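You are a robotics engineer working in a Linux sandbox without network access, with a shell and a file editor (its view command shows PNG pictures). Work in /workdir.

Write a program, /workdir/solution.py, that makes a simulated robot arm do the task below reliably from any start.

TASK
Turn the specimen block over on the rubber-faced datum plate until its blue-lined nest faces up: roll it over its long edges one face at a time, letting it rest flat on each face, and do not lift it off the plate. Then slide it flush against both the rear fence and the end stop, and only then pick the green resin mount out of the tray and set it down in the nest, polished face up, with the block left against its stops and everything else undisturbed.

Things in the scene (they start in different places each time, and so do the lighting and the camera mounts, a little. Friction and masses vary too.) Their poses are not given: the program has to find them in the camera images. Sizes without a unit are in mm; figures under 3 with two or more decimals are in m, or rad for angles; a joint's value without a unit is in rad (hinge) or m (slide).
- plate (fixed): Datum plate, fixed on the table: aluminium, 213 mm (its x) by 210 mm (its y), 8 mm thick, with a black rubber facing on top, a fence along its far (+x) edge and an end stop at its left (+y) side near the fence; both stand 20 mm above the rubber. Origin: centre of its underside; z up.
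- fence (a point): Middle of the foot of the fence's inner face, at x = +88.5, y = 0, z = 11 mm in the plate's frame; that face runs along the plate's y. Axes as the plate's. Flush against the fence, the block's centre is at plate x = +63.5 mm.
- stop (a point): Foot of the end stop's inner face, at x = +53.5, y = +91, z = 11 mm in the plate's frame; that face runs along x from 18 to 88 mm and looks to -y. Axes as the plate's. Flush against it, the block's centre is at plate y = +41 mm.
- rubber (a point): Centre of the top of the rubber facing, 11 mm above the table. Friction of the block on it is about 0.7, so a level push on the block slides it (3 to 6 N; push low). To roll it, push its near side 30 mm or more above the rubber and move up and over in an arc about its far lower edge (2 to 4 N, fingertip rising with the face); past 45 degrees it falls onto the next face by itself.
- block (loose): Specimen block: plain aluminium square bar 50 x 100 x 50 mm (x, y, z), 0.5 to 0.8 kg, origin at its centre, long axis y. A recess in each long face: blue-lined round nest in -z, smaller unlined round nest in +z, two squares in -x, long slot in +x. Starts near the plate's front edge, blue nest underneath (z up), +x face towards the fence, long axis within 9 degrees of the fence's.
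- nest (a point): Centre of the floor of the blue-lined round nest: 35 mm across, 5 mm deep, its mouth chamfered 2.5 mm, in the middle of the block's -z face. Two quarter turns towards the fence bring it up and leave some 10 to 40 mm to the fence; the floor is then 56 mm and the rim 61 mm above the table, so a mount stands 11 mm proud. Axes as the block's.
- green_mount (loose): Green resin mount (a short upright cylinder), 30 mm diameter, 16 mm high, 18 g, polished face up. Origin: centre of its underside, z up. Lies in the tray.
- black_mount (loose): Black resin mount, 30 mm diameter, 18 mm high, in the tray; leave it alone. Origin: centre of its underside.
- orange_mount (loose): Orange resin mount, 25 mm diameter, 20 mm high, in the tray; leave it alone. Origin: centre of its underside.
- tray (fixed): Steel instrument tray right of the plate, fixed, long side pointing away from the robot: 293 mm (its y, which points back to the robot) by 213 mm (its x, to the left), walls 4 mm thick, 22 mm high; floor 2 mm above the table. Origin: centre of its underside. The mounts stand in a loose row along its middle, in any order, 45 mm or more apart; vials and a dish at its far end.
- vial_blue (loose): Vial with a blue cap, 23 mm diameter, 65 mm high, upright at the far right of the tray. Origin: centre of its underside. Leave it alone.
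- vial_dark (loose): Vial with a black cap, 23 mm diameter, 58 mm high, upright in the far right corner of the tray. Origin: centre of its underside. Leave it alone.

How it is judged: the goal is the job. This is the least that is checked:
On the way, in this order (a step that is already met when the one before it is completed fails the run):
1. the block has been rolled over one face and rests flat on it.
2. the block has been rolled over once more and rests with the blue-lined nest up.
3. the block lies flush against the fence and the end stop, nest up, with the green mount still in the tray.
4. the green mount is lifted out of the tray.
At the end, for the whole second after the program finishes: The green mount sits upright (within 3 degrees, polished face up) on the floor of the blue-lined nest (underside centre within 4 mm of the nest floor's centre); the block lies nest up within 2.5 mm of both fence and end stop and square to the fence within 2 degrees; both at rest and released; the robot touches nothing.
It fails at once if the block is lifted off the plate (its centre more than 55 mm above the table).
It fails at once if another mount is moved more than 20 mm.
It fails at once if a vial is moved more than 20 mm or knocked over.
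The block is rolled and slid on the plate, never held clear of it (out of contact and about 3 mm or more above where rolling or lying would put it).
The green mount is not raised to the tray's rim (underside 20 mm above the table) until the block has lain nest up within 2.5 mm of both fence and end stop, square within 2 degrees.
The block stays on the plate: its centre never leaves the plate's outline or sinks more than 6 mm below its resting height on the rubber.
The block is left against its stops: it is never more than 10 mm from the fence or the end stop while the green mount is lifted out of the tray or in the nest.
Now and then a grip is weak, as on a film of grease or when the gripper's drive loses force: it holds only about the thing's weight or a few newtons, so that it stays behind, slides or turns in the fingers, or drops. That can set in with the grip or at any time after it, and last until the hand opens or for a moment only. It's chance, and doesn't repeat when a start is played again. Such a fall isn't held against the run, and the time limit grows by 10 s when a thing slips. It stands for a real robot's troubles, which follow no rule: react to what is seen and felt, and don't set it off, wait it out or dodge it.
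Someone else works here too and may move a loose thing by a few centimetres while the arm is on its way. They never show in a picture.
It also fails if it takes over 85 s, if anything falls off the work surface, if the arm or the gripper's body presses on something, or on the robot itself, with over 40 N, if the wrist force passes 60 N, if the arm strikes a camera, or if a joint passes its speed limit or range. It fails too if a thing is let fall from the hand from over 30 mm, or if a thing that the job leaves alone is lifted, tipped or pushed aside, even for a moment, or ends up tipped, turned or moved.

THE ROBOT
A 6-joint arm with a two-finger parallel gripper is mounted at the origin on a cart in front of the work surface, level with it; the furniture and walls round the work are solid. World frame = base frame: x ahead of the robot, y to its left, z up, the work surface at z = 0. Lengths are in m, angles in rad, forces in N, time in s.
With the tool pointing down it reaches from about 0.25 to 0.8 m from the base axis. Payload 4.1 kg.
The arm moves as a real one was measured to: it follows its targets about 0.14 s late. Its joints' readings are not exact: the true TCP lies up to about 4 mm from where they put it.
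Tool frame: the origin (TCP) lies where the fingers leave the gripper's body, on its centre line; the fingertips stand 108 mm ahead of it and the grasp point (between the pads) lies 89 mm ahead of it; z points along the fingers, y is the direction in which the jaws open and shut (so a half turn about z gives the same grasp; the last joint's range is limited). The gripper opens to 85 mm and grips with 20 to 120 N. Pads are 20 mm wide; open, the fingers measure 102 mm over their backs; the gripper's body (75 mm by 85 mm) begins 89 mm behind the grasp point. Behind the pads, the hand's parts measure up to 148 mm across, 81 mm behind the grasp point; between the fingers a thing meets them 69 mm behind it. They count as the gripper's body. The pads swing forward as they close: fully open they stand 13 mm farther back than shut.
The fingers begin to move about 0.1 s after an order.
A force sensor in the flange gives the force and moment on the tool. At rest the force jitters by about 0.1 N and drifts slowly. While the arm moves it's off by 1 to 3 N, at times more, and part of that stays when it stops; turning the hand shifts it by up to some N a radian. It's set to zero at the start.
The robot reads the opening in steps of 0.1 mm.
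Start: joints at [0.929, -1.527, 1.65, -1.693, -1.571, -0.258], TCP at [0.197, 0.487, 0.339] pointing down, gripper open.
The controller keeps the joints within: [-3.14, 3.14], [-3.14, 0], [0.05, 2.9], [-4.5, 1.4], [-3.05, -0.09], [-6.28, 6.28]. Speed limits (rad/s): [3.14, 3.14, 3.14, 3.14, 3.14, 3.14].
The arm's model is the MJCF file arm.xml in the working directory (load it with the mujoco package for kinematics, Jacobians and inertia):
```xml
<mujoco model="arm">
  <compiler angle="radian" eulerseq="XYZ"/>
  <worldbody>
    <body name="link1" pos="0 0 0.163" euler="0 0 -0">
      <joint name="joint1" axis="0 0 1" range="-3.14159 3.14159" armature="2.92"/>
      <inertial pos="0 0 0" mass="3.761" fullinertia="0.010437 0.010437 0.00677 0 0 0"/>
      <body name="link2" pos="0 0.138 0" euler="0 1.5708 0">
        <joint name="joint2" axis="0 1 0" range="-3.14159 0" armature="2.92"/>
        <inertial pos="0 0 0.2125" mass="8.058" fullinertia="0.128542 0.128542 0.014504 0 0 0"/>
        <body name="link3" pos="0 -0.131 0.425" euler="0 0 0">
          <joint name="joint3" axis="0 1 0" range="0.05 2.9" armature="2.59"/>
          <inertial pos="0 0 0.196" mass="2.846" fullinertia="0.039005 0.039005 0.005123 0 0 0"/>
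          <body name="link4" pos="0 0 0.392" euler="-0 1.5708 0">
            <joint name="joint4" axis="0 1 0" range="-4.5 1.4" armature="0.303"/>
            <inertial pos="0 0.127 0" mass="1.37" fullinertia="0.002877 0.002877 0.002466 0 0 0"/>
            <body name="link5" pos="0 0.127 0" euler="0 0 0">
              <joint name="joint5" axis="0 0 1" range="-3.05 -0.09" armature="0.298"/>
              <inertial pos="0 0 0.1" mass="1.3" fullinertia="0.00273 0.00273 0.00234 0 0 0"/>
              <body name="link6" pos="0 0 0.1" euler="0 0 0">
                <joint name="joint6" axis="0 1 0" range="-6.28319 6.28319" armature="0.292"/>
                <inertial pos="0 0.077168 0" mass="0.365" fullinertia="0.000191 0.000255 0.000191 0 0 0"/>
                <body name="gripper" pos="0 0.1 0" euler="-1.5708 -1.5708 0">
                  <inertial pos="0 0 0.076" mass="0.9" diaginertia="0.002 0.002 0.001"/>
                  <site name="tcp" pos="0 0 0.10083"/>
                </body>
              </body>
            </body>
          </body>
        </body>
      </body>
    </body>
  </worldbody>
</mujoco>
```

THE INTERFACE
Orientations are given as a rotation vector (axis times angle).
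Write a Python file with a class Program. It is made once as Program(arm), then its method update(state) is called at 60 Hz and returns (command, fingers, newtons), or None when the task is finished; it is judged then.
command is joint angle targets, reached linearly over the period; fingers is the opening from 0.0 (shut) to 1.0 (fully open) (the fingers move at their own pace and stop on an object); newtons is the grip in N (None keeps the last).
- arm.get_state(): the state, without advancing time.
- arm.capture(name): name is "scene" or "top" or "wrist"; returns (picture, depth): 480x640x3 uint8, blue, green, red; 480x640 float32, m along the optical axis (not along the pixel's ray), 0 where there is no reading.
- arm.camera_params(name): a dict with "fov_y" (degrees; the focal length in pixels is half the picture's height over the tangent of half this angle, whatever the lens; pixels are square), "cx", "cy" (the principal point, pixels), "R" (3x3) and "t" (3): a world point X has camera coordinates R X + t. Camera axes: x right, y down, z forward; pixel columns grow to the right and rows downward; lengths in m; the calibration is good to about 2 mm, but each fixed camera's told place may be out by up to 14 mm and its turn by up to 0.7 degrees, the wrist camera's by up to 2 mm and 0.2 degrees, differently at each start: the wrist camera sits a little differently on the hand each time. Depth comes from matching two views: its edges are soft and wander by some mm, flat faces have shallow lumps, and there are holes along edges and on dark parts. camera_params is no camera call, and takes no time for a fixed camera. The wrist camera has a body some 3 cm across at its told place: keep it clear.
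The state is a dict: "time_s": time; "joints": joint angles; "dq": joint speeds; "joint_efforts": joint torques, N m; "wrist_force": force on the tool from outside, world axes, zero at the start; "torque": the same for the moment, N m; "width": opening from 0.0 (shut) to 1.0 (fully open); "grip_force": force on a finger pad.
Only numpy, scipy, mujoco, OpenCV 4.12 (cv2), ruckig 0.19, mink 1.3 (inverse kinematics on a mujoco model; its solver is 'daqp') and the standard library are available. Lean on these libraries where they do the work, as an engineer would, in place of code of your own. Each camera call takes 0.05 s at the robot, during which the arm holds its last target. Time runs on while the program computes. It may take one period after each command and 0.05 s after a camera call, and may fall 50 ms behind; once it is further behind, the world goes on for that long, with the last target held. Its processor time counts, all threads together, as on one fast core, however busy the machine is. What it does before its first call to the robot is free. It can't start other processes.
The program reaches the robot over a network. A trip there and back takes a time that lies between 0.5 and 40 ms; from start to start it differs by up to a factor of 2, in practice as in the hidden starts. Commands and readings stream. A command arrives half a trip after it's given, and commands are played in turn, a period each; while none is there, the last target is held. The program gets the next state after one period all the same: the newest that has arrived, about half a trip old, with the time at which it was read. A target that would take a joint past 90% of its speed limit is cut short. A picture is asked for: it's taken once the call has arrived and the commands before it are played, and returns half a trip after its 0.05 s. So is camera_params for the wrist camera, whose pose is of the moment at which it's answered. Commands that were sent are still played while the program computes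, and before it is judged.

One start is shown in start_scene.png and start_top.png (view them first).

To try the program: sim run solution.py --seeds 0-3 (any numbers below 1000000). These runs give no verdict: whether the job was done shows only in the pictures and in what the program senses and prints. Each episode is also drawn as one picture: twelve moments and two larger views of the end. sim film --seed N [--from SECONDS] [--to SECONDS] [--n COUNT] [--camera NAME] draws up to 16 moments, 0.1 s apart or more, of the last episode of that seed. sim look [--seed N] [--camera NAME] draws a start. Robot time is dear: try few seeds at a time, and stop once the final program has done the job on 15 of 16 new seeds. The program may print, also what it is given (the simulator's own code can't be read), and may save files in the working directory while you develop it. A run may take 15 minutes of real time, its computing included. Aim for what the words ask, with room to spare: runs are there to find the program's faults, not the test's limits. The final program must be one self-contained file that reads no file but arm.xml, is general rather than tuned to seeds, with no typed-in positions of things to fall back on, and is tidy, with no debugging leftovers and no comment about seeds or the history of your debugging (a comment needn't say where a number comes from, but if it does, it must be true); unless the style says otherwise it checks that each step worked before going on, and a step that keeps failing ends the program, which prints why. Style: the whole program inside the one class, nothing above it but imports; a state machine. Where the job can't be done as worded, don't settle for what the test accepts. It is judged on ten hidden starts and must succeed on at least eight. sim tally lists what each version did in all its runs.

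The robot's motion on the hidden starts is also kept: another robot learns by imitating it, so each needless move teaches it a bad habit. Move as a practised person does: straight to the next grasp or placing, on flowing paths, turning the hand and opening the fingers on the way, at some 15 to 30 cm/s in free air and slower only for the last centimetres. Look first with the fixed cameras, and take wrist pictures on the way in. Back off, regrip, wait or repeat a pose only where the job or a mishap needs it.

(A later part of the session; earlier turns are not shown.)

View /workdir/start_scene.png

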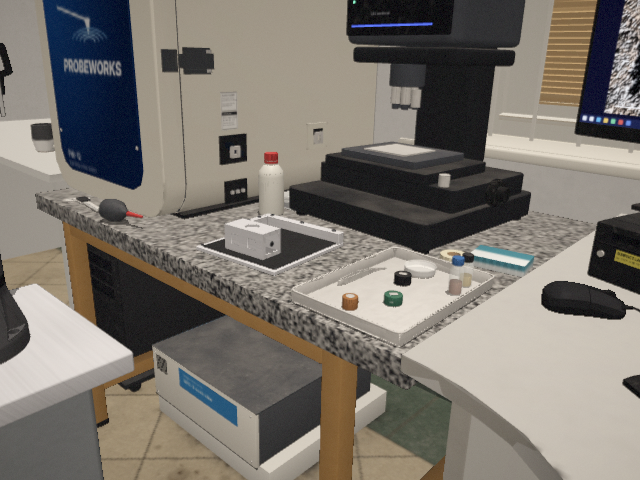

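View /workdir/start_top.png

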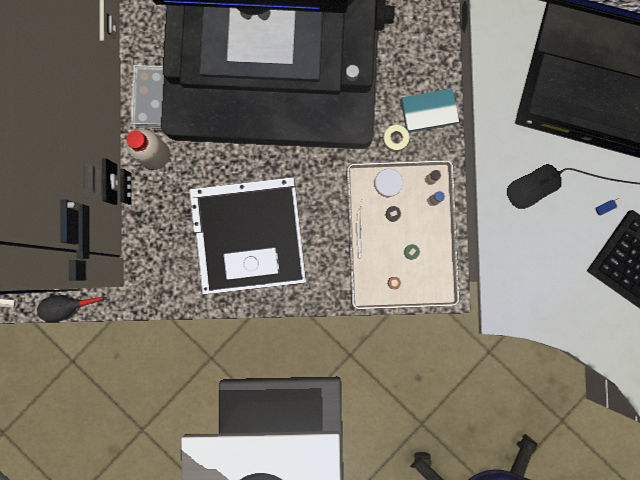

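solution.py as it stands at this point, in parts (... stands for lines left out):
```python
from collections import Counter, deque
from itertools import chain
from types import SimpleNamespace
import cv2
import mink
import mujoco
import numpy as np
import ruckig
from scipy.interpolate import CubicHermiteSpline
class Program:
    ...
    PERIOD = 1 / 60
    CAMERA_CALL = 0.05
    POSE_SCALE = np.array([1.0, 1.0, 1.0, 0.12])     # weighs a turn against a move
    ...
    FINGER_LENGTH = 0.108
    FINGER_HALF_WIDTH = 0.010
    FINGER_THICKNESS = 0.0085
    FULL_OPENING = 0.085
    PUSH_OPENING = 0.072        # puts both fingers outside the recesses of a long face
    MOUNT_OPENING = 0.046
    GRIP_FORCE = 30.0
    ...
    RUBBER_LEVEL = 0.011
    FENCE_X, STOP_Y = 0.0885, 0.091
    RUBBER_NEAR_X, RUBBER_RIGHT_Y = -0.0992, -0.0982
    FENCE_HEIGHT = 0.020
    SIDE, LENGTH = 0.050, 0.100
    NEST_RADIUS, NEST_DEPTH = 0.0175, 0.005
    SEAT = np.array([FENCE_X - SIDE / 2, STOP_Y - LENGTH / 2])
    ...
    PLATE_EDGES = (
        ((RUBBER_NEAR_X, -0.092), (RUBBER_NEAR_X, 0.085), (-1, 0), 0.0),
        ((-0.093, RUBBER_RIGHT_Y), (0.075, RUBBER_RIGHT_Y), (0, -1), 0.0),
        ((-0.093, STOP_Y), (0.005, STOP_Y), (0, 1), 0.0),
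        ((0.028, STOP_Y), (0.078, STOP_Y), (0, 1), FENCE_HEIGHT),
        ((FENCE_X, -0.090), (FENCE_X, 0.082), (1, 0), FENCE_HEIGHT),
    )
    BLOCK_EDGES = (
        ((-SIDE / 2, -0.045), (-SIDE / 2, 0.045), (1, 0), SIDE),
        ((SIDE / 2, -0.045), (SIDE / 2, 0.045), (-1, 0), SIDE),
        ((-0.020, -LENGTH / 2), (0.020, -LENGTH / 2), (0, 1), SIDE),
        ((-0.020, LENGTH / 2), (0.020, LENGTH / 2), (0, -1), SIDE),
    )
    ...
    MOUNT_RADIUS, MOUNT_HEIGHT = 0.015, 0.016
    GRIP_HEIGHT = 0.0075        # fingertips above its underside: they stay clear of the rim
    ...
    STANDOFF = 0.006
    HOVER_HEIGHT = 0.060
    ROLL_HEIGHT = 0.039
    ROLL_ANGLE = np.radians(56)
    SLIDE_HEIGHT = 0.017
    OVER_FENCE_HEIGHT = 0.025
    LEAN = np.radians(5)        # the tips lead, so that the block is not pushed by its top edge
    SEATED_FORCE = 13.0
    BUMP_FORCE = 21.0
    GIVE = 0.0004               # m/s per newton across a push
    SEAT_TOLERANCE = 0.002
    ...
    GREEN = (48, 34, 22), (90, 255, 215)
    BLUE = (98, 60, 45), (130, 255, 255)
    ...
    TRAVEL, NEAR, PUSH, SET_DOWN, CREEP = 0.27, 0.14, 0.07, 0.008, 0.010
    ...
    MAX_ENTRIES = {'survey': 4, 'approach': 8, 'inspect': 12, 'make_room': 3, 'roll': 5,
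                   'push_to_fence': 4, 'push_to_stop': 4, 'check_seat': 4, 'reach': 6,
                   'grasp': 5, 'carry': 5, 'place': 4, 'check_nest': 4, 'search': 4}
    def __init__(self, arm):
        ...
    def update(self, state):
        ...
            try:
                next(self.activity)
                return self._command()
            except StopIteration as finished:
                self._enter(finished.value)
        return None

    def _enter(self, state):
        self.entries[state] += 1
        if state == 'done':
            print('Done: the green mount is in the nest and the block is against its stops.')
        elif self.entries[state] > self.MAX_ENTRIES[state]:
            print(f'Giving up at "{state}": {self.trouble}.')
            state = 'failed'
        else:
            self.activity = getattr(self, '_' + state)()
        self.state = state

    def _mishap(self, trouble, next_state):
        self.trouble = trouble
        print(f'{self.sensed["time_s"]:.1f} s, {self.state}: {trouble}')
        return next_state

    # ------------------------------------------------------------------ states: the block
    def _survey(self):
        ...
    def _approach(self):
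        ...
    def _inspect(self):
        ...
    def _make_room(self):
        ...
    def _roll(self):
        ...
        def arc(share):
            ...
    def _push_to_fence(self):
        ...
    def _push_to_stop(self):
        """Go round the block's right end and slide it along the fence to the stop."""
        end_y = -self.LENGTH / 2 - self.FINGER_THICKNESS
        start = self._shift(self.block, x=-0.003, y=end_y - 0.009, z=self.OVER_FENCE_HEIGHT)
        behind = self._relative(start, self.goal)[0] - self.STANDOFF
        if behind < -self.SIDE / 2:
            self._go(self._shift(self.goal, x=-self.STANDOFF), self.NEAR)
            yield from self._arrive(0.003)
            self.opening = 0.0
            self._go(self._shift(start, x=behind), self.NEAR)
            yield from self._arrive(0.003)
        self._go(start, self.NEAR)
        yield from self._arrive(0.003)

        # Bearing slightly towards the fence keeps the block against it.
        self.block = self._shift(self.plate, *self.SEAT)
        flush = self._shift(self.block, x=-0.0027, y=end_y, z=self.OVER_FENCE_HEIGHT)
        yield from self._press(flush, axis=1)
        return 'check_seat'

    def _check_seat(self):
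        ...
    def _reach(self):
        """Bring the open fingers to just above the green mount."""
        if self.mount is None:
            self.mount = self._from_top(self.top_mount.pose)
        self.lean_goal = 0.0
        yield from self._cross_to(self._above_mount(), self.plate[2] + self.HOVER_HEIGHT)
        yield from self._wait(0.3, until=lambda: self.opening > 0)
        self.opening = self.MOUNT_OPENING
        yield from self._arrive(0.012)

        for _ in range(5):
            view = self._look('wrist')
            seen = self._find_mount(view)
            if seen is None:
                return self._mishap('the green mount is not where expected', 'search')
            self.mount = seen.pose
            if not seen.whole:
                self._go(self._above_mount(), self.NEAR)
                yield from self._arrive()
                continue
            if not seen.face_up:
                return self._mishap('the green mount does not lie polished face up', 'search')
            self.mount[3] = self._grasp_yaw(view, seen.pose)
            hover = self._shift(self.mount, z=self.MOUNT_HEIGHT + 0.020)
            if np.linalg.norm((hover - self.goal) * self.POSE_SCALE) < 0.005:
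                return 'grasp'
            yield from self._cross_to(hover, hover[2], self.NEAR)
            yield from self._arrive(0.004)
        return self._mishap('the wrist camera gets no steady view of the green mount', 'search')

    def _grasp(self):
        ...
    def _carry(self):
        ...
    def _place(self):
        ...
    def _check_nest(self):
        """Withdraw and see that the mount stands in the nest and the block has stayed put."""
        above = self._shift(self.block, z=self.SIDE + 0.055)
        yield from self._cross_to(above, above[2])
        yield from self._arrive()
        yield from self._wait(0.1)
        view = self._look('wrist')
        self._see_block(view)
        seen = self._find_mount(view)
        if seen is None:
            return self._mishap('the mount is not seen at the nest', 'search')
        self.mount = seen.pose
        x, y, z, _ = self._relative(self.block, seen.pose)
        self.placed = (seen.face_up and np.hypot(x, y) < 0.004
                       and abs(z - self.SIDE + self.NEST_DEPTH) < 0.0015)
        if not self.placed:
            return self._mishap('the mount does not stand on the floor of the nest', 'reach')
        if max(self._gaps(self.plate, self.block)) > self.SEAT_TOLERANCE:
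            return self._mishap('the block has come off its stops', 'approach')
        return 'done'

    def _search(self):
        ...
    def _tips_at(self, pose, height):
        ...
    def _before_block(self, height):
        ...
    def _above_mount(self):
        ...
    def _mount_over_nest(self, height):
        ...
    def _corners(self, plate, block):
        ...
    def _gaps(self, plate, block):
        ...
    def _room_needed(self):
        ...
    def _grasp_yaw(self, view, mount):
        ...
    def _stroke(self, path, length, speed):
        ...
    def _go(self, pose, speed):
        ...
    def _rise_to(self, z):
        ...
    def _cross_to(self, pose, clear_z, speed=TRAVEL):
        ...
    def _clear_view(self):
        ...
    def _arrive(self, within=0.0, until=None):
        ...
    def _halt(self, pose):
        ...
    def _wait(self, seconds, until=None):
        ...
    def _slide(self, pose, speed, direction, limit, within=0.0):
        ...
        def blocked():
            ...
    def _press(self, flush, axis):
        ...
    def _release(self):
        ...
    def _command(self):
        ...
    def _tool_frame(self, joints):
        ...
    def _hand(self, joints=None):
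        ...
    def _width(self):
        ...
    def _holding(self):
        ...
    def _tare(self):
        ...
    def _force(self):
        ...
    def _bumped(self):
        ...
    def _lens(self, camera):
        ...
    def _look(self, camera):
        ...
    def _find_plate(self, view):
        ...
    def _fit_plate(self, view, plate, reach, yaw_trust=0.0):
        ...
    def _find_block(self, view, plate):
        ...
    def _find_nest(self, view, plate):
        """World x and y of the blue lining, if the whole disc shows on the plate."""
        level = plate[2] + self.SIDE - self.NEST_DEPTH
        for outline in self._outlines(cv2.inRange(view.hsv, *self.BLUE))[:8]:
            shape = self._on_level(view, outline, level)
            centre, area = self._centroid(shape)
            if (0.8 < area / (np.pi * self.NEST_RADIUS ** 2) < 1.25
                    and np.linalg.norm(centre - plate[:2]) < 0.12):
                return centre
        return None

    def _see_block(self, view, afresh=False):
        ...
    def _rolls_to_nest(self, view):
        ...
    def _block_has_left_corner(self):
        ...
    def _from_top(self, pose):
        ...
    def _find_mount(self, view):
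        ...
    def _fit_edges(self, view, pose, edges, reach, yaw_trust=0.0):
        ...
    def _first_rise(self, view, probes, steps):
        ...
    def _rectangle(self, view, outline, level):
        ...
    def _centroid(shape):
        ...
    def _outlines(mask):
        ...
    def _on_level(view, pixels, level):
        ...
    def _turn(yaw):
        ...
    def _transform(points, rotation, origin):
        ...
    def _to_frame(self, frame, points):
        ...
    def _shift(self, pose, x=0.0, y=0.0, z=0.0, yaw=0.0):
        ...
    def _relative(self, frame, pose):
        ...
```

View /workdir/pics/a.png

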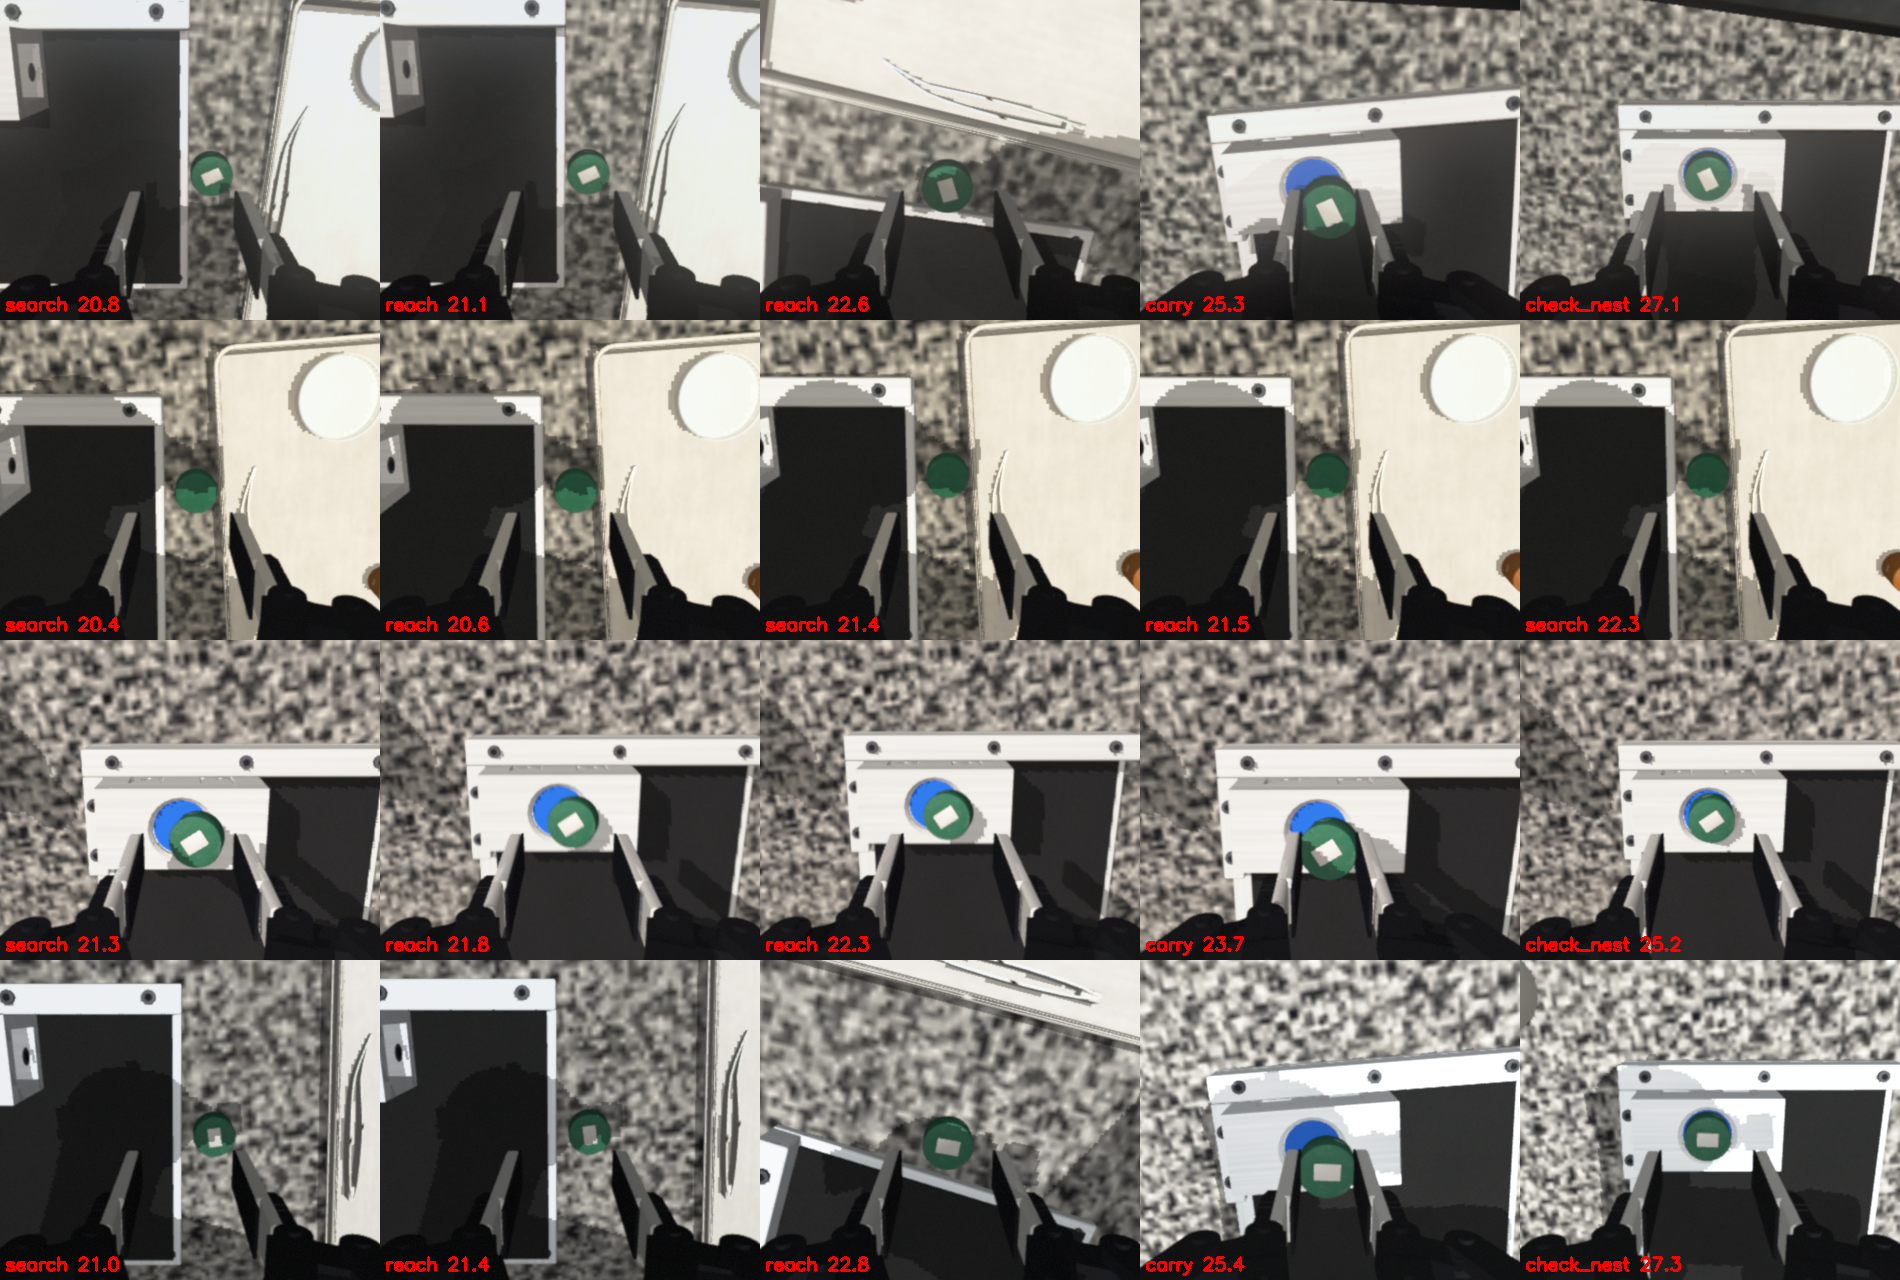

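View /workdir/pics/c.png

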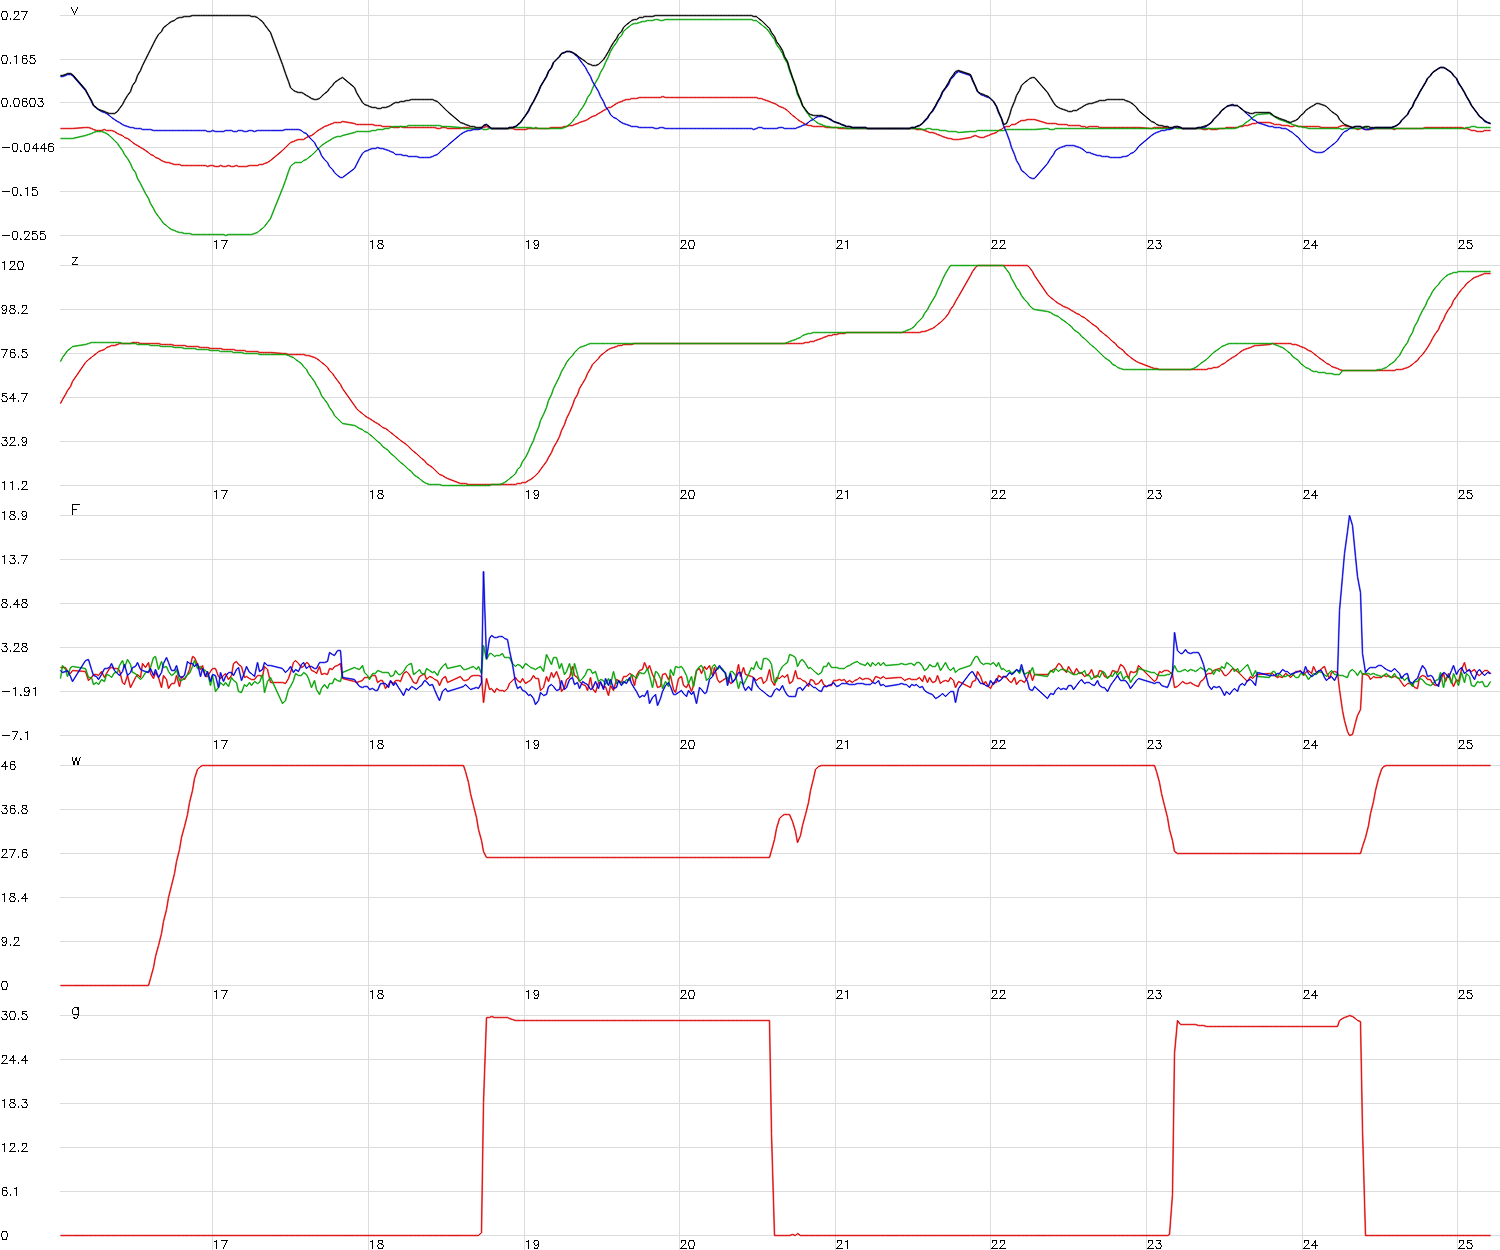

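```bash
cd /workdir; python - <<'E'
s=open('solution.py').read()
def rep(a,b):
    global s
    assert s.count(a)==1,(a,s.count(a)); s=s.replace(a,b)
def sect(a,b,new):
    global s
    i=s.index(a);j=s.index(b,i);s=s[:i]+new+s[j:]
sect("    def _enter(self","    def _mishap",'''    def _enter(self, state):
        if state in self.MAX_ENTRIES:
            self.entries[state] += 1
            self.activity = getattr(self, '_' + state)()
            if self.entries[state] > self.MAX_ENTRIES[state]:
                state = 'failed'
        if state == 'failed':
            print(f'Giving up: {self.trouble}.')
        self.state = state

''')
rep("""            return self._mishap('the block has come off its stops', 'approach')
        return 'done'""","""            return self._mishap('the block has come off its stops', 'approach')
        print(f'Done: the mount is {np.hypot(x, y) * 1e3:.1f} mm from the centre of the nest, '
              f'the block {gap * 1e3:.1f} mm from flush.')
        return 'done'""")
rep("        if max(self._gaps(self.plate, self.block)) > self.SEAT_TOLERANCE:","        gap = max(*self._gaps(self.plate, self.block), 0.0)\n        if gap > self.SEAT_TOLERANCE:")
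rep("""            if not seen.face_up:
                return self._mishap('the green mount does not lie polished face up', 'search')
""","""            if not seen.face_up:
                yield from self._wait(0.2)
                continue
""")
rep("""        return self._mishap('the wrist camera gets no steady""","""        if seen.whole and not seen.face_up:
            return self._mishap('the green mount does not lie polished face up', 'failed')
        return self._mishap('the wrist camera gets no steady""")
rep("""        yield from self._press(flush, axis=1)
""","""        if not (yield from self._press(flush, axis=1)):
            self._go(self._shift(self.goal, y=-self.STANDOFF), self.PUSH)
            return self._mishap('the end stop was not felt where it should be', 'approach')
""")
rep("level = plate[2] + self.SIDE - self.NEST_DEPTH\n","level = plate[2] + self.SIDE - self.NEST_DEPTH + 0.001     # the lining runs up the wall\n")
open('solution.py','w').write(s)
E
cat solution.py; awk 'length>100{print FILENAME": "FNR}' solution.py
```

```text
from collections import Counter, deque
from itertools import chain
from types import SimpleNamespace

import cv2
import mink
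import mujoco
import numpy as np
import ruckig
from scipy.interpolate import CubicHermiteSpline


class Program:
    """Rolls the block nest up, slides it into the corner and seats the green mount.

    A state machine: each state is a generator that yields once per control period and
    returns the name of the next state.

    A pose is (x, y, z, yaw) in metres and radians. The hand points down, but for a slight
    lean when it pushes; its pose is that of the shut fingertips. The plate's pose lies on top
    of the rubber, the block's and the mount's in the middle of their undersides.
    """

    PERIOD = 1 / 60
    CAMERA_CALL = 0.05
    POSE_SCALE = np.array([1.0, 1.0, 1.0, 0.12])     # weighs a turn against a move

    # Hand.
    FINGER_LENGTH = 0.108
    FINGER_HALF_WIDTH = 0.010
    FINGER_THICKNESS = 0.0085
    FULL_OPENING = 0.085
    PUSH_OPENING = 0.072        # puts both fingers outside the recesses of a long face
    MOUNT_OPENING = 0.046
    GRIP_FORCE = 30.0

    # Plate and block.
    RUBBER_LEVEL = 0.011
    FENCE_X, STOP_Y = 0.0885, 0.091
    RUBBER_NEAR_X, RUBBER_RIGHT_Y = -0.0992, -0.0982
    FENCE_HEIGHT = 0.020
    SIDE, LENGTH = 0.050, 0.100
    NEST_RADIUS, NEST_DEPTH = 0.0175, 0.005
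    SEAT = np.array([FENCE_X - SIDE / 2, STOP_Y - LENGTH / 2])

    # Borders between rubber and metal: start, end, direction into the metal, its height.
    PLATE_EDGES = (
        ((RUBBER_NEAR_X, -0.092), (RUBBER_NEAR_X, 0.085), (-1, 0), 0.0),
        ((-0.093, RUBBER_RIGHT_Y), (0.075, RUBBER_RIGHT_Y), (0, -1), 0.0),
        ((-0.093, STOP_Y), (0.005, STOP_Y), (0, 1), 0.0),
        ((0.028, STOP_Y), (0.078, STOP_Y), (0, 1), FENCE_HEIGHT),
        ((FENCE_X, -0.090), (FENCE_X, 0.082), (1, 0), FENCE_HEIGHT),
    )
    BLOCK_EDGES = (
        ((-SIDE / 2, -0.045), (-SIDE / 2, 0.045), (1, 0), SIDE),
        ((SIDE / 2, -0.045), (SIDE / 2, 0.045), (-1, 0), SIDE),
        ((-0.020, -LENGTH / 2), (0.020, -LENGTH / 2), (0, 1), SIDE),
        ((-0.020, LENGTH / 2), (0.020, LENGTH / 2), (0, -1), SIDE),
    )

    # Mount.
    MOUNT_RADIUS, MOUNT_HEIGHT = 0.015, 0.016
    GRIP_HEIGHT = 0.0075        # fingertips above its underside: they stay clear of the rim

    # Pushing. Heights are those of the fingertips above the rubber.
    STANDOFF = 0.006
    HOVER_HEIGHT = 0.060
    ROLL_HEIGHT = 0.039
    ROLL_ANGLE = np.radians(56)
    SLIDE_HEIGHT = 0.017
    OVER_FENCE_HEIGHT = 0.025
    LEAN = np.radians(5)        # the tips lead, so that the block is not pushed by its top edge
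    SEATED_FORCE = 13.0
    BUMP_FORCE = 21.0
    GIVE = 0.0004               # m/s per newton across a push
    SEAT_TOLERANCE = 0.002

    # Colour ranges, OpenCV HSV.
    GREEN = (48, 34, 22), (90, 255, 215)
    BLUE = (98, 60, 45), (130, 255, 255)

    # Speeds, m/s.
    TRAVEL, NEAR, PUSH, SET_DOWN, CREEP = 0.27, 0.14, 0.07, 0.008, 0.010

    # How often a state may be entered before the program gives up.
    MAX_ENTRIES = {'survey': 4, 'approach': 8, 'inspect': 12, 'make_room': 3, 'roll': 5,
                   'push_to_fence': 4, 'push_to_stop': 4, 'check_seat': 4, 'reach': 6,
                   'grasp': 5, 'carry': 5, 'place': 4, 'check_nest': 4, 'search': 4}

    def __init__(self, arm):
        cv2.setNumThreads(1)
        self.arm = arm
        self.ik = mink.Configuration(mujoco.MjModel.from_xml_path('arm.xml'))
        self.fk = mink.Configuration(self.ik.model)
        self.ik_task = mink.FrameTask('tcp', 'site', position_cost=1.0, orientation_cost=1.0)
        self.profiler = ruckig.Ruckig(1)

        self.sensed = arm.get_state()
        self.ik.update(self.sensed['joints'])
        self.lenses = {name: self._lens(name) for name in ('top', 'wrist')}
        rotation, origin = self._tool_frame(self.sensed['joints'])
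        wrist = self.lenses['wrist']
        self.wrist_rotation = rotation.T @ wrist.rotation
        self.wrist_origin = rotation.T @ (wrist.origin - origin)

        self.goal = self._hand()
        self.target = self.goal.copy()
        self.strokes = []
        self.opening = self.FULL_OPENING
        self.lean = self.lean_goal = 0.0
        self.forces = deque(maxlen=12)
        self.force_zero = np.zeros(3)

        self.plate = self.block = self.mount = None
        self.top_plate = self.top_mount = None      # as the top camera places them
        self.rolls_left = 2
        self.held = None            # the mount's pose relative to the hand
        self.placed = False

        self.entries = Counter()
        self.trouble = 'no fault seen'
        self._enter('survey')

    # ------------------------------------------------------------------ state machine

    def update(self, state):
        self.sensed = state
        self.forces.append(np.array(state['wrist_force']))
        while self.state not in ('done', 'failed'):
            try:
                next(self.activity)
                return self._command()
            except StopIteration as finished:
                self._enter(finished.value)
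        return None

    def _enter(self, state):
        if state in self.MAX_ENTRIES:
            self.entries[state] += 1
            self.activity = getattr(self, '_' + state)()
            if self.entries[state] > self.MAX_ENTRIES[state]:
                state = 'failed'
        if state == 'failed':
            print(f'Giving up: {self.trouble}.')
        self.state = state

    def _mishap(self, trouble, next_state):
        self.trouble = trouble
        print(f'{self.sensed["time_s"]:.1f} s, {self.state}: {trouble}')
        return next_state

    # ------------------------------------------------------------------ states: the block

    def _survey(self):
        """Find the plate, the block and the green mount with the top camera."""
        view = self._look('top')
        self.top_plate = self._find_plate(view)
        block = None if self.top_plate is None else self._find_block(view, self.top_plate)
        self.top_mount = self._find_mount(view) or self.top_mount
        if block is None or self.top_mount is None:
            yield from self._wait(0.3)
            return self._mishap('the top camera misses the plate, the block or the mount', 'survey')
        if self.plate is None:
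            self.plate = self._shift(self.top_plate, z=self.RUBBER_LEVEL - self.top_plate[2])
        self.block = self._from_top(block)
        return 'approach'

    def _approach(self):
        """Bring the fingertips to just above the block's near face."""
        self._rise_to(self.plate[2] + self.HOVER_HEIGHT + 0.005)
        yield from self._arrive(0.005)
        self.opening, self.lean_goal = self.PUSH_OPENING, self.LEAN
        hover = self._before_block(self.HOVER_HEIGHT)
        if self.goal[1] - hover[1] > 0.25:
            # From far left, come round the front: the cabinet stands beside the plate.
            self._go(hover + (-0.13, 0.08, 0.07, 0.15), self.TRAVEL)
            yield from self._arrive(0.055)
        self._go(hover, self.TRAVEL)
        yield from self._arrive(0.035)
        if self._see_block(self._look('wrist'), afresh=True):
            self._go(self._before_block(self.HOVER_HEIGHT), self.NEAR)
        return 'inspect'

    def _inspect(self):
        """Check that the block rests flat, see which face is up and choose what to do."""
        yield from self._arrive(0.001)
        view = self._look('wrist')
        if not self._see_block(view):
            self._go(self._shift(self.goal, z=0.07), self.NEAR)
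            yield from self._arrive()
            view = self._look('wrist')
            if self._see_block(view, afresh=True):
                return self._mishap('the block was not where expected', 'approach')
            yield from self._clear_view()
            return self._mishap('the block is not seen resting flat', 'survey')

        hover = self._before_block(self.HOVER_HEIGHT)
        if np.linalg.norm((hover - self.goal)[:2]) > 0.008:
            self._go(hover, self.NEAR)
            return 'inspect'
        self.rolls_left = self._rolls_to_nest(view)
        if self._room_needed().any():
            return self._mishap('the block lies too near an edge of the plate', 'make_room')
        return 'roll' if self.rolls_left else 'push_to_fence'

    def _make_room(self):
        """Slide the block to where the remaining rolls clear the fence and the stop."""
        back, sideways = self._room_needed()
        if back:
            direction, distance = np.array([-1.0, 0.0]), -back
            extent = self.SIDE / 2 + self.FINGER_HALF_WIDTH
        else:
            direction, distance = np.array([0.0, np.sign(sideways)]), abs(sideways)
            extent = self.LENGTH / 2 + self.FINGER_THICKNESS
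        yield from self._arrive()
        self.opening, self.lean_goal = (self.PUSH_OPENING, -self.LEAN) if back else (0.0, 0.0)
        start = self._shift(self.block, *(-direction * (extent + self.STANDOFF)))
        self._go(self._tips_at(start, self.HOVER_HEIGHT), self.NEAR)
        yield from self._arrive(0.001)
        self._tare()
        self._go(self._tips_at(start, self.OVER_FENCE_HEIGHT), self.PUSH)
        if (yield from self._arrive(0.001, until=self._bumped)):
            return self._mishap('the fingers came down on something', 'approach')

        moved = self._relative(self.plate, self.block)[:2] + direction * distance
        self.block = self._shift(self.plate, *moved)
        end = self._shift(self.block, *(-direction * extent))
        yield from self._slide(self._tips_at(end, self.OVER_FENCE_HEIGHT), self.PUSH,
                               self._turn(self.plate[3])[:, :2] @ direction, self.BUMP_FORCE)
        yield from self._wait(0.1)
        self._go(self._shift(self.goal, *(-direction * self.STANDOFF)), self.PUSH)
        yield from self._arrive(0.003)
        return 'approach'

    def _roll(self):
        """Tip the block over its far lower edge with both fingertips."""
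        self._tare()
        self._go(self._before_block(self.ROLL_HEIGHT), self.NEAR)
        if (yield from self._arrive(0.002, until=self._bumped)):
            return self._mishap('the fingers came down on something', 'approach')

        pivot = self._tips_at(self._shift(self.block, x=self.SIDE / 2 - self.FINGER_HALF_WIDTH), 0)
        radius = np.hypot(self.SIDE, self.ROLL_HEIGHT)
        first = np.arctan2(self.ROLL_HEIGHT, self.SIDE)

        def arc(share):
            angle = first + share * self.ROLL_ANGLE
            return self._shift(pivot, x=-radius * np.cos(angle), z=radius * np.sin(angle))

        self._go(arc(0), self.PUSH)
        yield from self._arrive(0.002)
        self._stroke(arc, radius * self.ROLL_ANGLE, self.PUSH)
        if (yield from self._arrive(until=self._bumped)):
            self._go(self._shift(self.goal, x=-0.02, z=0.01), self.PUSH)
            return self._mishap('the block resists rolling', 'approach')

        self.block = self._shift(self.block, x=self.SIDE)
        self._go(self._before_block(self.HOVER_HEIGHT), self.PUSH)
        yield from self._arrive()
        yield from self._wait(0.1)
        self.trouble = 'the block does not roll nest up'
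        return 'inspect'

    def _push_to_fence(self):
        """Slide the block up to the fence with two spread fingers, which also squares it."""
        self._tare()
        self._go(self._before_block(self.SLIDE_HEIGHT), self.NEAR)
        if (yield from self._arrive(0.0001, until=self._bumped)):
            return self._mishap('the fingers came down on something', 'approach')

        along = min(self._relative(self.plate, self.block)[1], self.SEAT[1])
        self.block = self._shift(self.plate, self.SEAT[0], along)
        flush = self._shift(self.block, x=-self.SIDE / 2 - self.FINGER_HALF_WIDTH)
        if not (yield from self._press(self._tips_at(flush, self.SLIDE_HEIGHT), axis=0)):
            self._go(self._shift(self.goal, x=-self.STANDOFF), self.PUSH)
            return self._mishap('the fence was not felt where it should be', 'approach')
        return 'push_to_stop'

    def _push_to_stop(self):
        """Go round the block's right end and slide it along the fence to the stop."""
        end_y = -self.LENGTH / 2 - self.FINGER_THICKNESS
        start = self._shift(self.block, x=-0.003, y=end_y - 0.009, z=self.OVER_FENCE_HEIGHT)
        behind = self._relative(start, self.goal)[0] - self.STANDOFF
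        if behind < -self.SIDE / 2:
            self._go(self._shift(self.goal, x=-self.STANDOFF), self.NEAR)
            yield from self._arrive(0.003)
            self.opening = 0.0
            self._go(self._shift(start, x=behind), self.NEAR)
            yield from self._arrive(0.003)
        self._go(start, self.NEAR)
        yield from self._arrive(0.003)

        # Bearing slightly towards the fence keeps the block against it.
        self.block = self._shift(self.plate, *self.SEAT)
        flush = self._shift(self.block, x=-0.0027, y=end_y, z=self.OVER_FENCE_HEIGHT)
        if not (yield from self._press(flush, axis=1)):
            self._go(self._shift(self.goal, y=-self.STANDOFF), self.PUSH)
            return self._mishap('the end stop was not felt where it should be', 'approach')
        return 'check_seat'

    def _check_seat(self):
        """Let go of the block and see that it lies nest up in the corner."""
        self._go(self._shift(self.goal, y=-self.STANDOFF), self.NEAR)
        yield from self._arrive(0.004)
        self._go(self._shift(self.goal, y=-0.008, z=0.045), self.NEAR)
        yield from self._arrive(0.004)
        view = self._look('wrist')
        if not self._see_block(view) or self._rolls_to_nest(view):
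            return self._mishap('the block is not seen nest up after sliding', 'approach')
        off_fence, off_stop = self._gaps(self.plate, self.block)
        if off_fence > self.SEAT_TOLERANCE:
            return self._mishap(f'the block is {off_fence * 1e3:.1f} mm off the fence', 'approach')
        if off_stop > self.SEAT_TOLERANCE:
            return self._mishap(f'the block is {off_stop * 1e3:.1f} mm off the stop',
                                'push_to_stop')
        return 'check_nest' if self.placed else 'reach'

    # ------------------------------------------------------------------ states: the mount

    def _reach(self):
        """Bring the open fingers to just above the green mount."""
        if self.mount is None:
            self.mount = self._from_top(self.top_mount.pose)
        self.lean_goal = 0.0
        yield from self._cross_to(self._above_mount(), self.plate[2] + self.HOVER_HEIGHT)
        yield from self._wait(0.3, until=lambda: self.opening > 0)
        self.opening = self.MOUNT_OPENING
        yield from self._arrive(0.012)

        for _ in range(5):
            view = self._look('wrist')
            seen = self._find_mount(view)
            if seen is None:
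                return self._mishap('the green mount is not where expected', 'search')
< truncated lines 335-614 >
....ik.q.copy(), self.opening / self.FULL_OPENING, self.GRIP_FORCE

    # ------------------------------------------------------------------ touch

    def _tool_frame(self, joints):
        self.fk.update(joints)
        frame = self.fk.get_transform_frame_to_world('tcp', 'site')
        return frame.rotation().as_matrix(), frame.translation()

    def _hand(self, joints=None):
        rotation, origin = self._tool_frame(self.sensed['joints'] if joints is None else joints)
        tip = origin + self.FINGER_LENGTH * rotation[:, 2]
        return np.array([*tip, np.arctan2(rotation[1, 0], rotation[0, 0])])

    def _width(self):
        return self.sensed['width'] * self.FULL_OPENING

    def _holding(self):
        # The fingers flex under the grip, so the opening reads less than the mount's diameter.
        return -0.008 < self._width() - 2 * self.MOUNT_RADIUS < 0.004

    def _tare(self):
        self.force_zero = np.mean(self.forces, axis=0)

    def _force(self):
        return np.mean(list(self.forces)[-2:], axis=0) - self.force_zero

    def _bumped(self):
        return np.linalg.norm(self._force()) > self.BUMP_FORCE

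    # ------------------------------------------------------------------ vision

    def _lens(self, camera):
        told = self.arm.camera_params(camera)
        focal = 240 / np.tan(np.radians(told['fov_y']) / 2)
        centre = np.array([told['cx'], told['cy']])
        rows, columns = np.mgrid[0:480:2, 0:640:2]
        rays = np.dstack([(np.dstack([columns, rows]) - centre) / focal, np.ones(rows.shape)])
        return SimpleNamespace(focal=focal, centre=centre, rays=rays.astype(np.float32),
                               rotation=told['R'].T, origin=-told['R'].T @ told['t'])

    def _look(self, camera):
        """Take a picture. `points` places every second pixel in the world, and `scene` marks
        those that have a depth and are not `hidden` by the hand."""
        before = self.arm.get_state()
        picture, depth = self.arm.capture(camera)
        after = self.arm.get_state()
        view = SimpleNamespace(**vars(self.lenses[camera]), depth=depth, scene=depth[::2, ::2] > 0,
                               gray=cv2.cvtColor(picture, cv2.COLOR_BGR2GRAY).astype(np.float32),
                               hsv=cv2.cvtColor(picture, cv2.COLOR_BGR2HSV))
        view.hidden = np.zeros(view.scene.shape, np.uint8)
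        local = view.rays * depth[::2, ::2, None]
        if camera == 'wrist':
            # The picture dates from the start of the call, while the arm may still be moving.
            times = before['time_s'], after['time_s']
            motion = CubicHermiteSpline(times, [before['joints'], after['joints']],
                                        [before['dq'], after['dq']])
            joints = motion(max(times[0], times[1] - self.CAMERA_CALL))
            rotation, origin = self._tool_frame(joints)
            view.hand = self._hand(joints)
            view.rotation = rotation @ self.wrist_rotation
            view.origin = origin + rotation @ self.wrist_origin
            x, y, z = cv2.split(self._transform(local, self.wrist_rotation, self.wrist_origin))
            half = before['width'] * self.FULL_OPENING / 2
            fingers = ((np.abs(x) < 0.014) & (np.abs(np.abs(y) - half - 0.006) < 0.007)
                       & (z < self.FINGER_LENGTH + 0.003))
            hand = (view.scene & (fingers | (z < 0.068))).astype(np.uint8)
            view.hidden = cv2.dilate(cv2.medianBlur(hand, 3), np.ones((5, 5)))
            view.scene &= view.hidden == 0
        view.points = self._transform(local, view.rotation, view.origin)
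        return view

    def _find_plate(self, view):
        """The plate in the top view: the dark square of rubber at table level."""
        near, right = self.RUBBER_NEAR_X, self.RUBBER_RIGHT_Y
        expected = np.array([self.FENCE_X - near, self.STOP_Y - right])
        off_level = view.scene & (np.abs(view.points[..., 2] - self.RUBBER_LEVEL) > 0.035)
        for threshold in (65, 90, 45, 115):
            dark = ((view.gray[::2, ::2] < threshold) & ~off_level).astype(np.uint8)
            dark = cv2.morphologyEx(dark, cv2.MORPH_OPEN, np.ones((5, 5)))
            for outline in self._outlines(dark)[:5]:
                centre, size = self._rectangle(view, 2 * outline, self.RUBBER_LEVEL)
                if np.abs(size - expected).max() < 0.025:
                    plate = self._shift(centre, *-(expected / 2 + (near, right)))
                    return self._fit_plate(view, plate, 0.015)
        return None

    def _fit_plate(self, view, plate, reach, yaw_trust=0.0):
        """Refine the plate's height from depth and the rest from the rubber's borders."""
        points = self._to_frame(plate, view.points[::2, ::2][view.scene[::2, ::2]])
        rubber = points[(np.abs(points) < (0.07, 0.07, 0.025)).all(axis=1)]
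        if len(rubber) > 50:
            plate = self._shift(plate, z=np.median(rubber[:, 2]))
        return self._fit_edges(view, plate, self.PLATE_EDGES, reach, yaw_trust)

    def _find_block(self, view, plate):
        """The block's pose, or None unless it is seen lying flat on the plate."""
        x, y, z = cv2.split(self._to_frame(plate, view.points))
        top = view.scene & (np.abs(x) < 0.14) & (np.abs(y) < 0.15) & (np.abs(z - self.SIDE) < 0.010)
        top = cv2.morphologyEx(top.astype(np.uint8), cv2.MORPH_CLOSE, np.ones((3, 3)))
        top = cv2.morphologyEx(top, cv2.MORPH_OPEN, np.ones((5, 5)))
        for outline in self._outlines(top)[:1]:
            centre, size = self._rectangle(view, 2 * outline, plate[2] + self.SIDE)
            if np.abs(size - (self.SIDE, self.LENGTH)).max() < 0.014:
                block = self._shift(centre, z=-self.SIDE)
                block = self._fit_edges(view, block, self.BLOCK_EDGES, 0.006)
                nest = self._find_nest(view, plate)
                return block if nest is None else np.array([*nest, *block[2:]])
        return None

    def _find_nest(self, view, plate):
        """World x and y of the blue lining, if the whole disc shows on the plate."""
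        level = plate[2] + self.SIDE - self.NEST_DEPTH + 0.001     # the lining runs up the wall
        for outline in self._outlines(cv2.inRange(view.hsv, *self.BLUE))[:8]:
            shape = self._on_level(view, outline, level)
            centre, area = self._centroid(shape)
            if (0.8 < area / (np.pi * self.NEST_RADIUS ** 2) < 1.25
                    and np.linalg.norm(centre - plate[:2]) < 0.12):
                return centre
        return None

    def _see_block(self, view, afresh=False):
        """Update the plate and the block from a wrist view. Returns whether it shows the block."""
        reach, yaw_trust = (0.035, 0.0) if afresh else (0.005, 60.0)
        self.plate = self._fit_plate(view, self.plate, reach, yaw_trust)
        block = self._find_block(view, self.plate)
        if block is not None:
            self.block = block
        return block is not None

    def _rolls_to_nest(self, view):
        """Quarter turns still needed, told by the recess in the block's top face."""
        top = self._shift(self.block, z=self.SIDE)
        points = self._to_frame(top, view.points)
        x, y, z = np.abs(points[..., 0]), np.abs(points[..., 1]), points[..., 2]
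        face = view.scene & (x < 0.022) & (y < 0.047) & (np.abs(z) < 0.012)
        middle = face & (x < 0.006) & (y < 0.006)
        flanks = face & (x < 0.006) & (np.abs(y - 0.023) < 0.003)
        blue = cv2.inRange(view.hsv[::2, ::2], *self.BLUE) > 0
        if self.placed or blue[face].mean() > 0.05:
            return 0
        level = np.median(z[face & (x > 0.016)])
        middle_sunk, flanks_sunk = (np.median(z[part]) < level - 0.0012 for part in (middle, flanks))
        if middle_sunk:
            return 3 if flanks_sunk else 2
        return 1

    def _block_has_left_corner(self):
        nest = self._find_nest(self._look('top'), self.top_plate)
        if nest is None:
            return False
        block = self._from_top(np.array([*nest, *self.top_plate[2:]]))
        if np.linalg.norm((block - self.block)[:2]) < 0.006:
            return False
        self.block = block
        return True

    def _from_top(self, pose):
        """Correct a pose from the top camera by that camera's error at the plate."""
        return self._shift(self.plate, *self._relative(self.top_plate, pose))

    def _find_mount(self, view):
        """The green mount: its pose, whether all of it shows, and whether its specimen does."""
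        green = cv2.inRange(view.hsv, *self.GREEN)
        green = cv2.morphologyEx(green, cv2.MORPH_OPEN, np.ones((3, 3)))
        best = None
        for outline in self._outlines(green)[:5]:
            hull = cv2.convexHull(outline)
            inside = cv2.fillConvexPoly(np.zeros_like(green), hull, 255)
            coarse = inside[::2, ::2] > 0
            heights = view.points[coarse & view.scene][:, 2]
            if len(heights) < 12:
                continue
            top = np.percentile(heights, 65)
            # Seen from any side, a cylinder's silhouette is centred on its middle.
            centre, area = self._centroid(self._on_level(view, hull, top - self.MOUNT_HEIGHT / 2))
            share = area / (np.pi * self.MOUNT_RADIUS ** 2)
            score = min(share, 1) * cv2.mean(view.hsv, inside & green)[1]
            if -0.02 < top < 0.2 and 0.15 < share < 1.9 and (best is None or score > best.score):
                core = cv2.erode(inside, np.ones((5, 5)))
                specimen = cv2.countNonZero(core & ~green) / cv2.countNonZero(inside)
                pose = np.array([*centre, top - self.MOUNT_HEIGHT, self.goal[3]])
                whole = share > (1.0 if view.hidden[coarse].any() else 0.7)
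                best = SimpleNamespace(pose=pose, score=score, whole=whole, face_up=specimen > 0.05)
        return best

    def _fit_edges(self, view, pose, edges, reach, yaw_trust=0.0):
        """Move `pose` until its `edges` lie where the picture turns from rubber to metal."""
        pixel = (view.origin[2] - pose[2]) / view.focal
        camera = self._to_frame(pose, view.origin[None])[0]
        spots, normals = [], []
        for start, end, normal, height in edges:
            # A wall that faces the camera may look as dark as rubber or as bright as its top.
            wall_shown = (start - camera[:2]) @ normal * height / camera[2]
            if wall_shown < 1.5 * pixel:
                spots.append(np.linspace((*start, height), (*end, height), 24))
                normals.append(np.tile([*normal, 0.0], (24, 1)))
        spots, normals = np.vstack(spots), np.vstack(normals)

        lever = 0.05
        prior = np.diag([0.1, 0.1, 0.1 + yaw_trust])
        for span in (max(reach, 4 * pixel), 4 * pixel):
            steps = np.arange(-span, span + 2 * pixel, pixel / 2)
            probes = spots[:, None] + steps[:, None] * normals[:, None]
            found, offsets = self._first_rise(view, probes @ self._turn(pose[3]).T + pose[:3], steps)
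            (x, y, _), (nx, ny, _) = spots[found].T, normals[found].T
            jacobian = np.column_stack([nx, ny, (x * ny - y * nx) / lever])
            change = np.zeros(3)
            for scale in np.geomspace(span, 1.5 * pixel, 8):
                weighted = jacobian.T / (1 + ((offsets - jacobian @ change) / scale) ** 2) ** 2
                change = np.linalg.solve(weighted @ jacobian + prior, weighted @ offsets)
            pose = self._shift(pose, change[0], change[1], yaw=change[2] / lever)
        return pose

    def _first_rise(self, view, probes, steps):
        """Which rows of world points start on rubber and run onto metal, and at what step."""
        seen = (probes - view.origin) @ view.rotation
        pixels = (seen[..., :2] / seen[..., 2:] * view.focal + view.centre).astype(np.float32)
        gray = cv2.remap(view.gray, pixels, None, cv2.INTER_LINEAR)
        hidden = cv2.remap(view.hidden, pixels / 2, None, cv2.INTER_NEAREST, borderValue=1)
        rows = np.arange(len(gray))
        dark = gray[:, 0]
        risen = gray > dark[:, None] + 35
        bright = gray[rows, np.minimum(risen.argmax(axis=1) + 4, len(steps) - 1)]
        half = (dark + bright) / 2
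        index = (gray > half[:, None]).argmax(axis=1)
        clear = np.cumsum(hidden, axis=1)[rows, index] == 0
        found = clear & (dark < 115) & (bright > 1.3 * dark + 25) & (index > 0)
        rows, index = rows[found], index[found]
        below, above = gray[rows, index - 1], gray[rows, index]
        overshoot = (above - half[found]) / (above - below)
        return found, steps[index] - overshoot * (steps[1] - steps[0])

    def _rectangle(self, view, outline, level):
        """Pose and size of the rectangle round an outline, with its x axis pointing ahead."""
        centre, size, degrees = cv2.minAreaRect(self._on_level(view, outline, level))
        quarters = round(degrees / 90)
        pose = np.array([*centre, level, np.radians(degrees - 90 * quarters)])
        return pose, np.roll(size, quarters)

    @staticmethod
    def _centroid(shape):
        """Centre and area of a polygon."""
        moments = cv2.moments(shape * 1e3)
        area = max(moments['m00'], 1e-9)
        return np.array([moments['m10'], moments['m01']]) / area / 1e3, area / 1e6

    @staticmethod
    def _outlines(mask):
        outlines, _ = cv2.findContours(mask, cv2.RETR_EXTERNAL, cv2.CHAIN_APPROX_SIMPLE)
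        return sorted(outlines, key=cv2.contourArea, reverse=True)

    @staticmethod
    def _on_level(view, pixels, level):
        """World x and y at which the pixels' rays meet the height `level`."""
        slopes = (pixels.reshape(-1, 2) - view.centre) / view.focal
        rays = np.column_stack([slopes, np.ones(len(slopes))]) @ view.rotation.T
        lengths = (level - view.origin[2]) / rays[:, 2:]
        return (view.origin[:2] + lengths * rays[:, :2]).astype(np.float32)

    # ------------------------------------------------------------------ geometry

    @staticmethod
    def _turn(yaw):
        cos, sin = np.cos(yaw), np.sin(yaw)
        return np.array([[cos, -sin, 0.0], [sin, cos, 0.0], [0.0, 0.0, 1.0]])

    @staticmethod
    def _transform(points, rotation, origin):
        if not points.size:
            return points
        moved = cv2.transform(points.reshape(-1, 1, 3), np.column_stack([rotation, origin]))
        return moved.reshape(points.shape)

    def _to_frame(self, frame, points):
        rotation = self._turn(-frame[3])
        return self._transform(points, rotation, -rotation @ frame[:3])

    def _shift(self, pose, x=0.0, y=0.0, z=0.0, yaw=0.0):
        """`pose` moved along its own axes."""
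        return pose + (*self._turn(pose[3]) @ (x, y, z), yaw)

    def _relative(self, frame, pose):
        step = pose - frame
        return np.array([*self._turn(-frame[3]) @ step[:3], step[3]])
solution.py: 756
solution.py: 818
```

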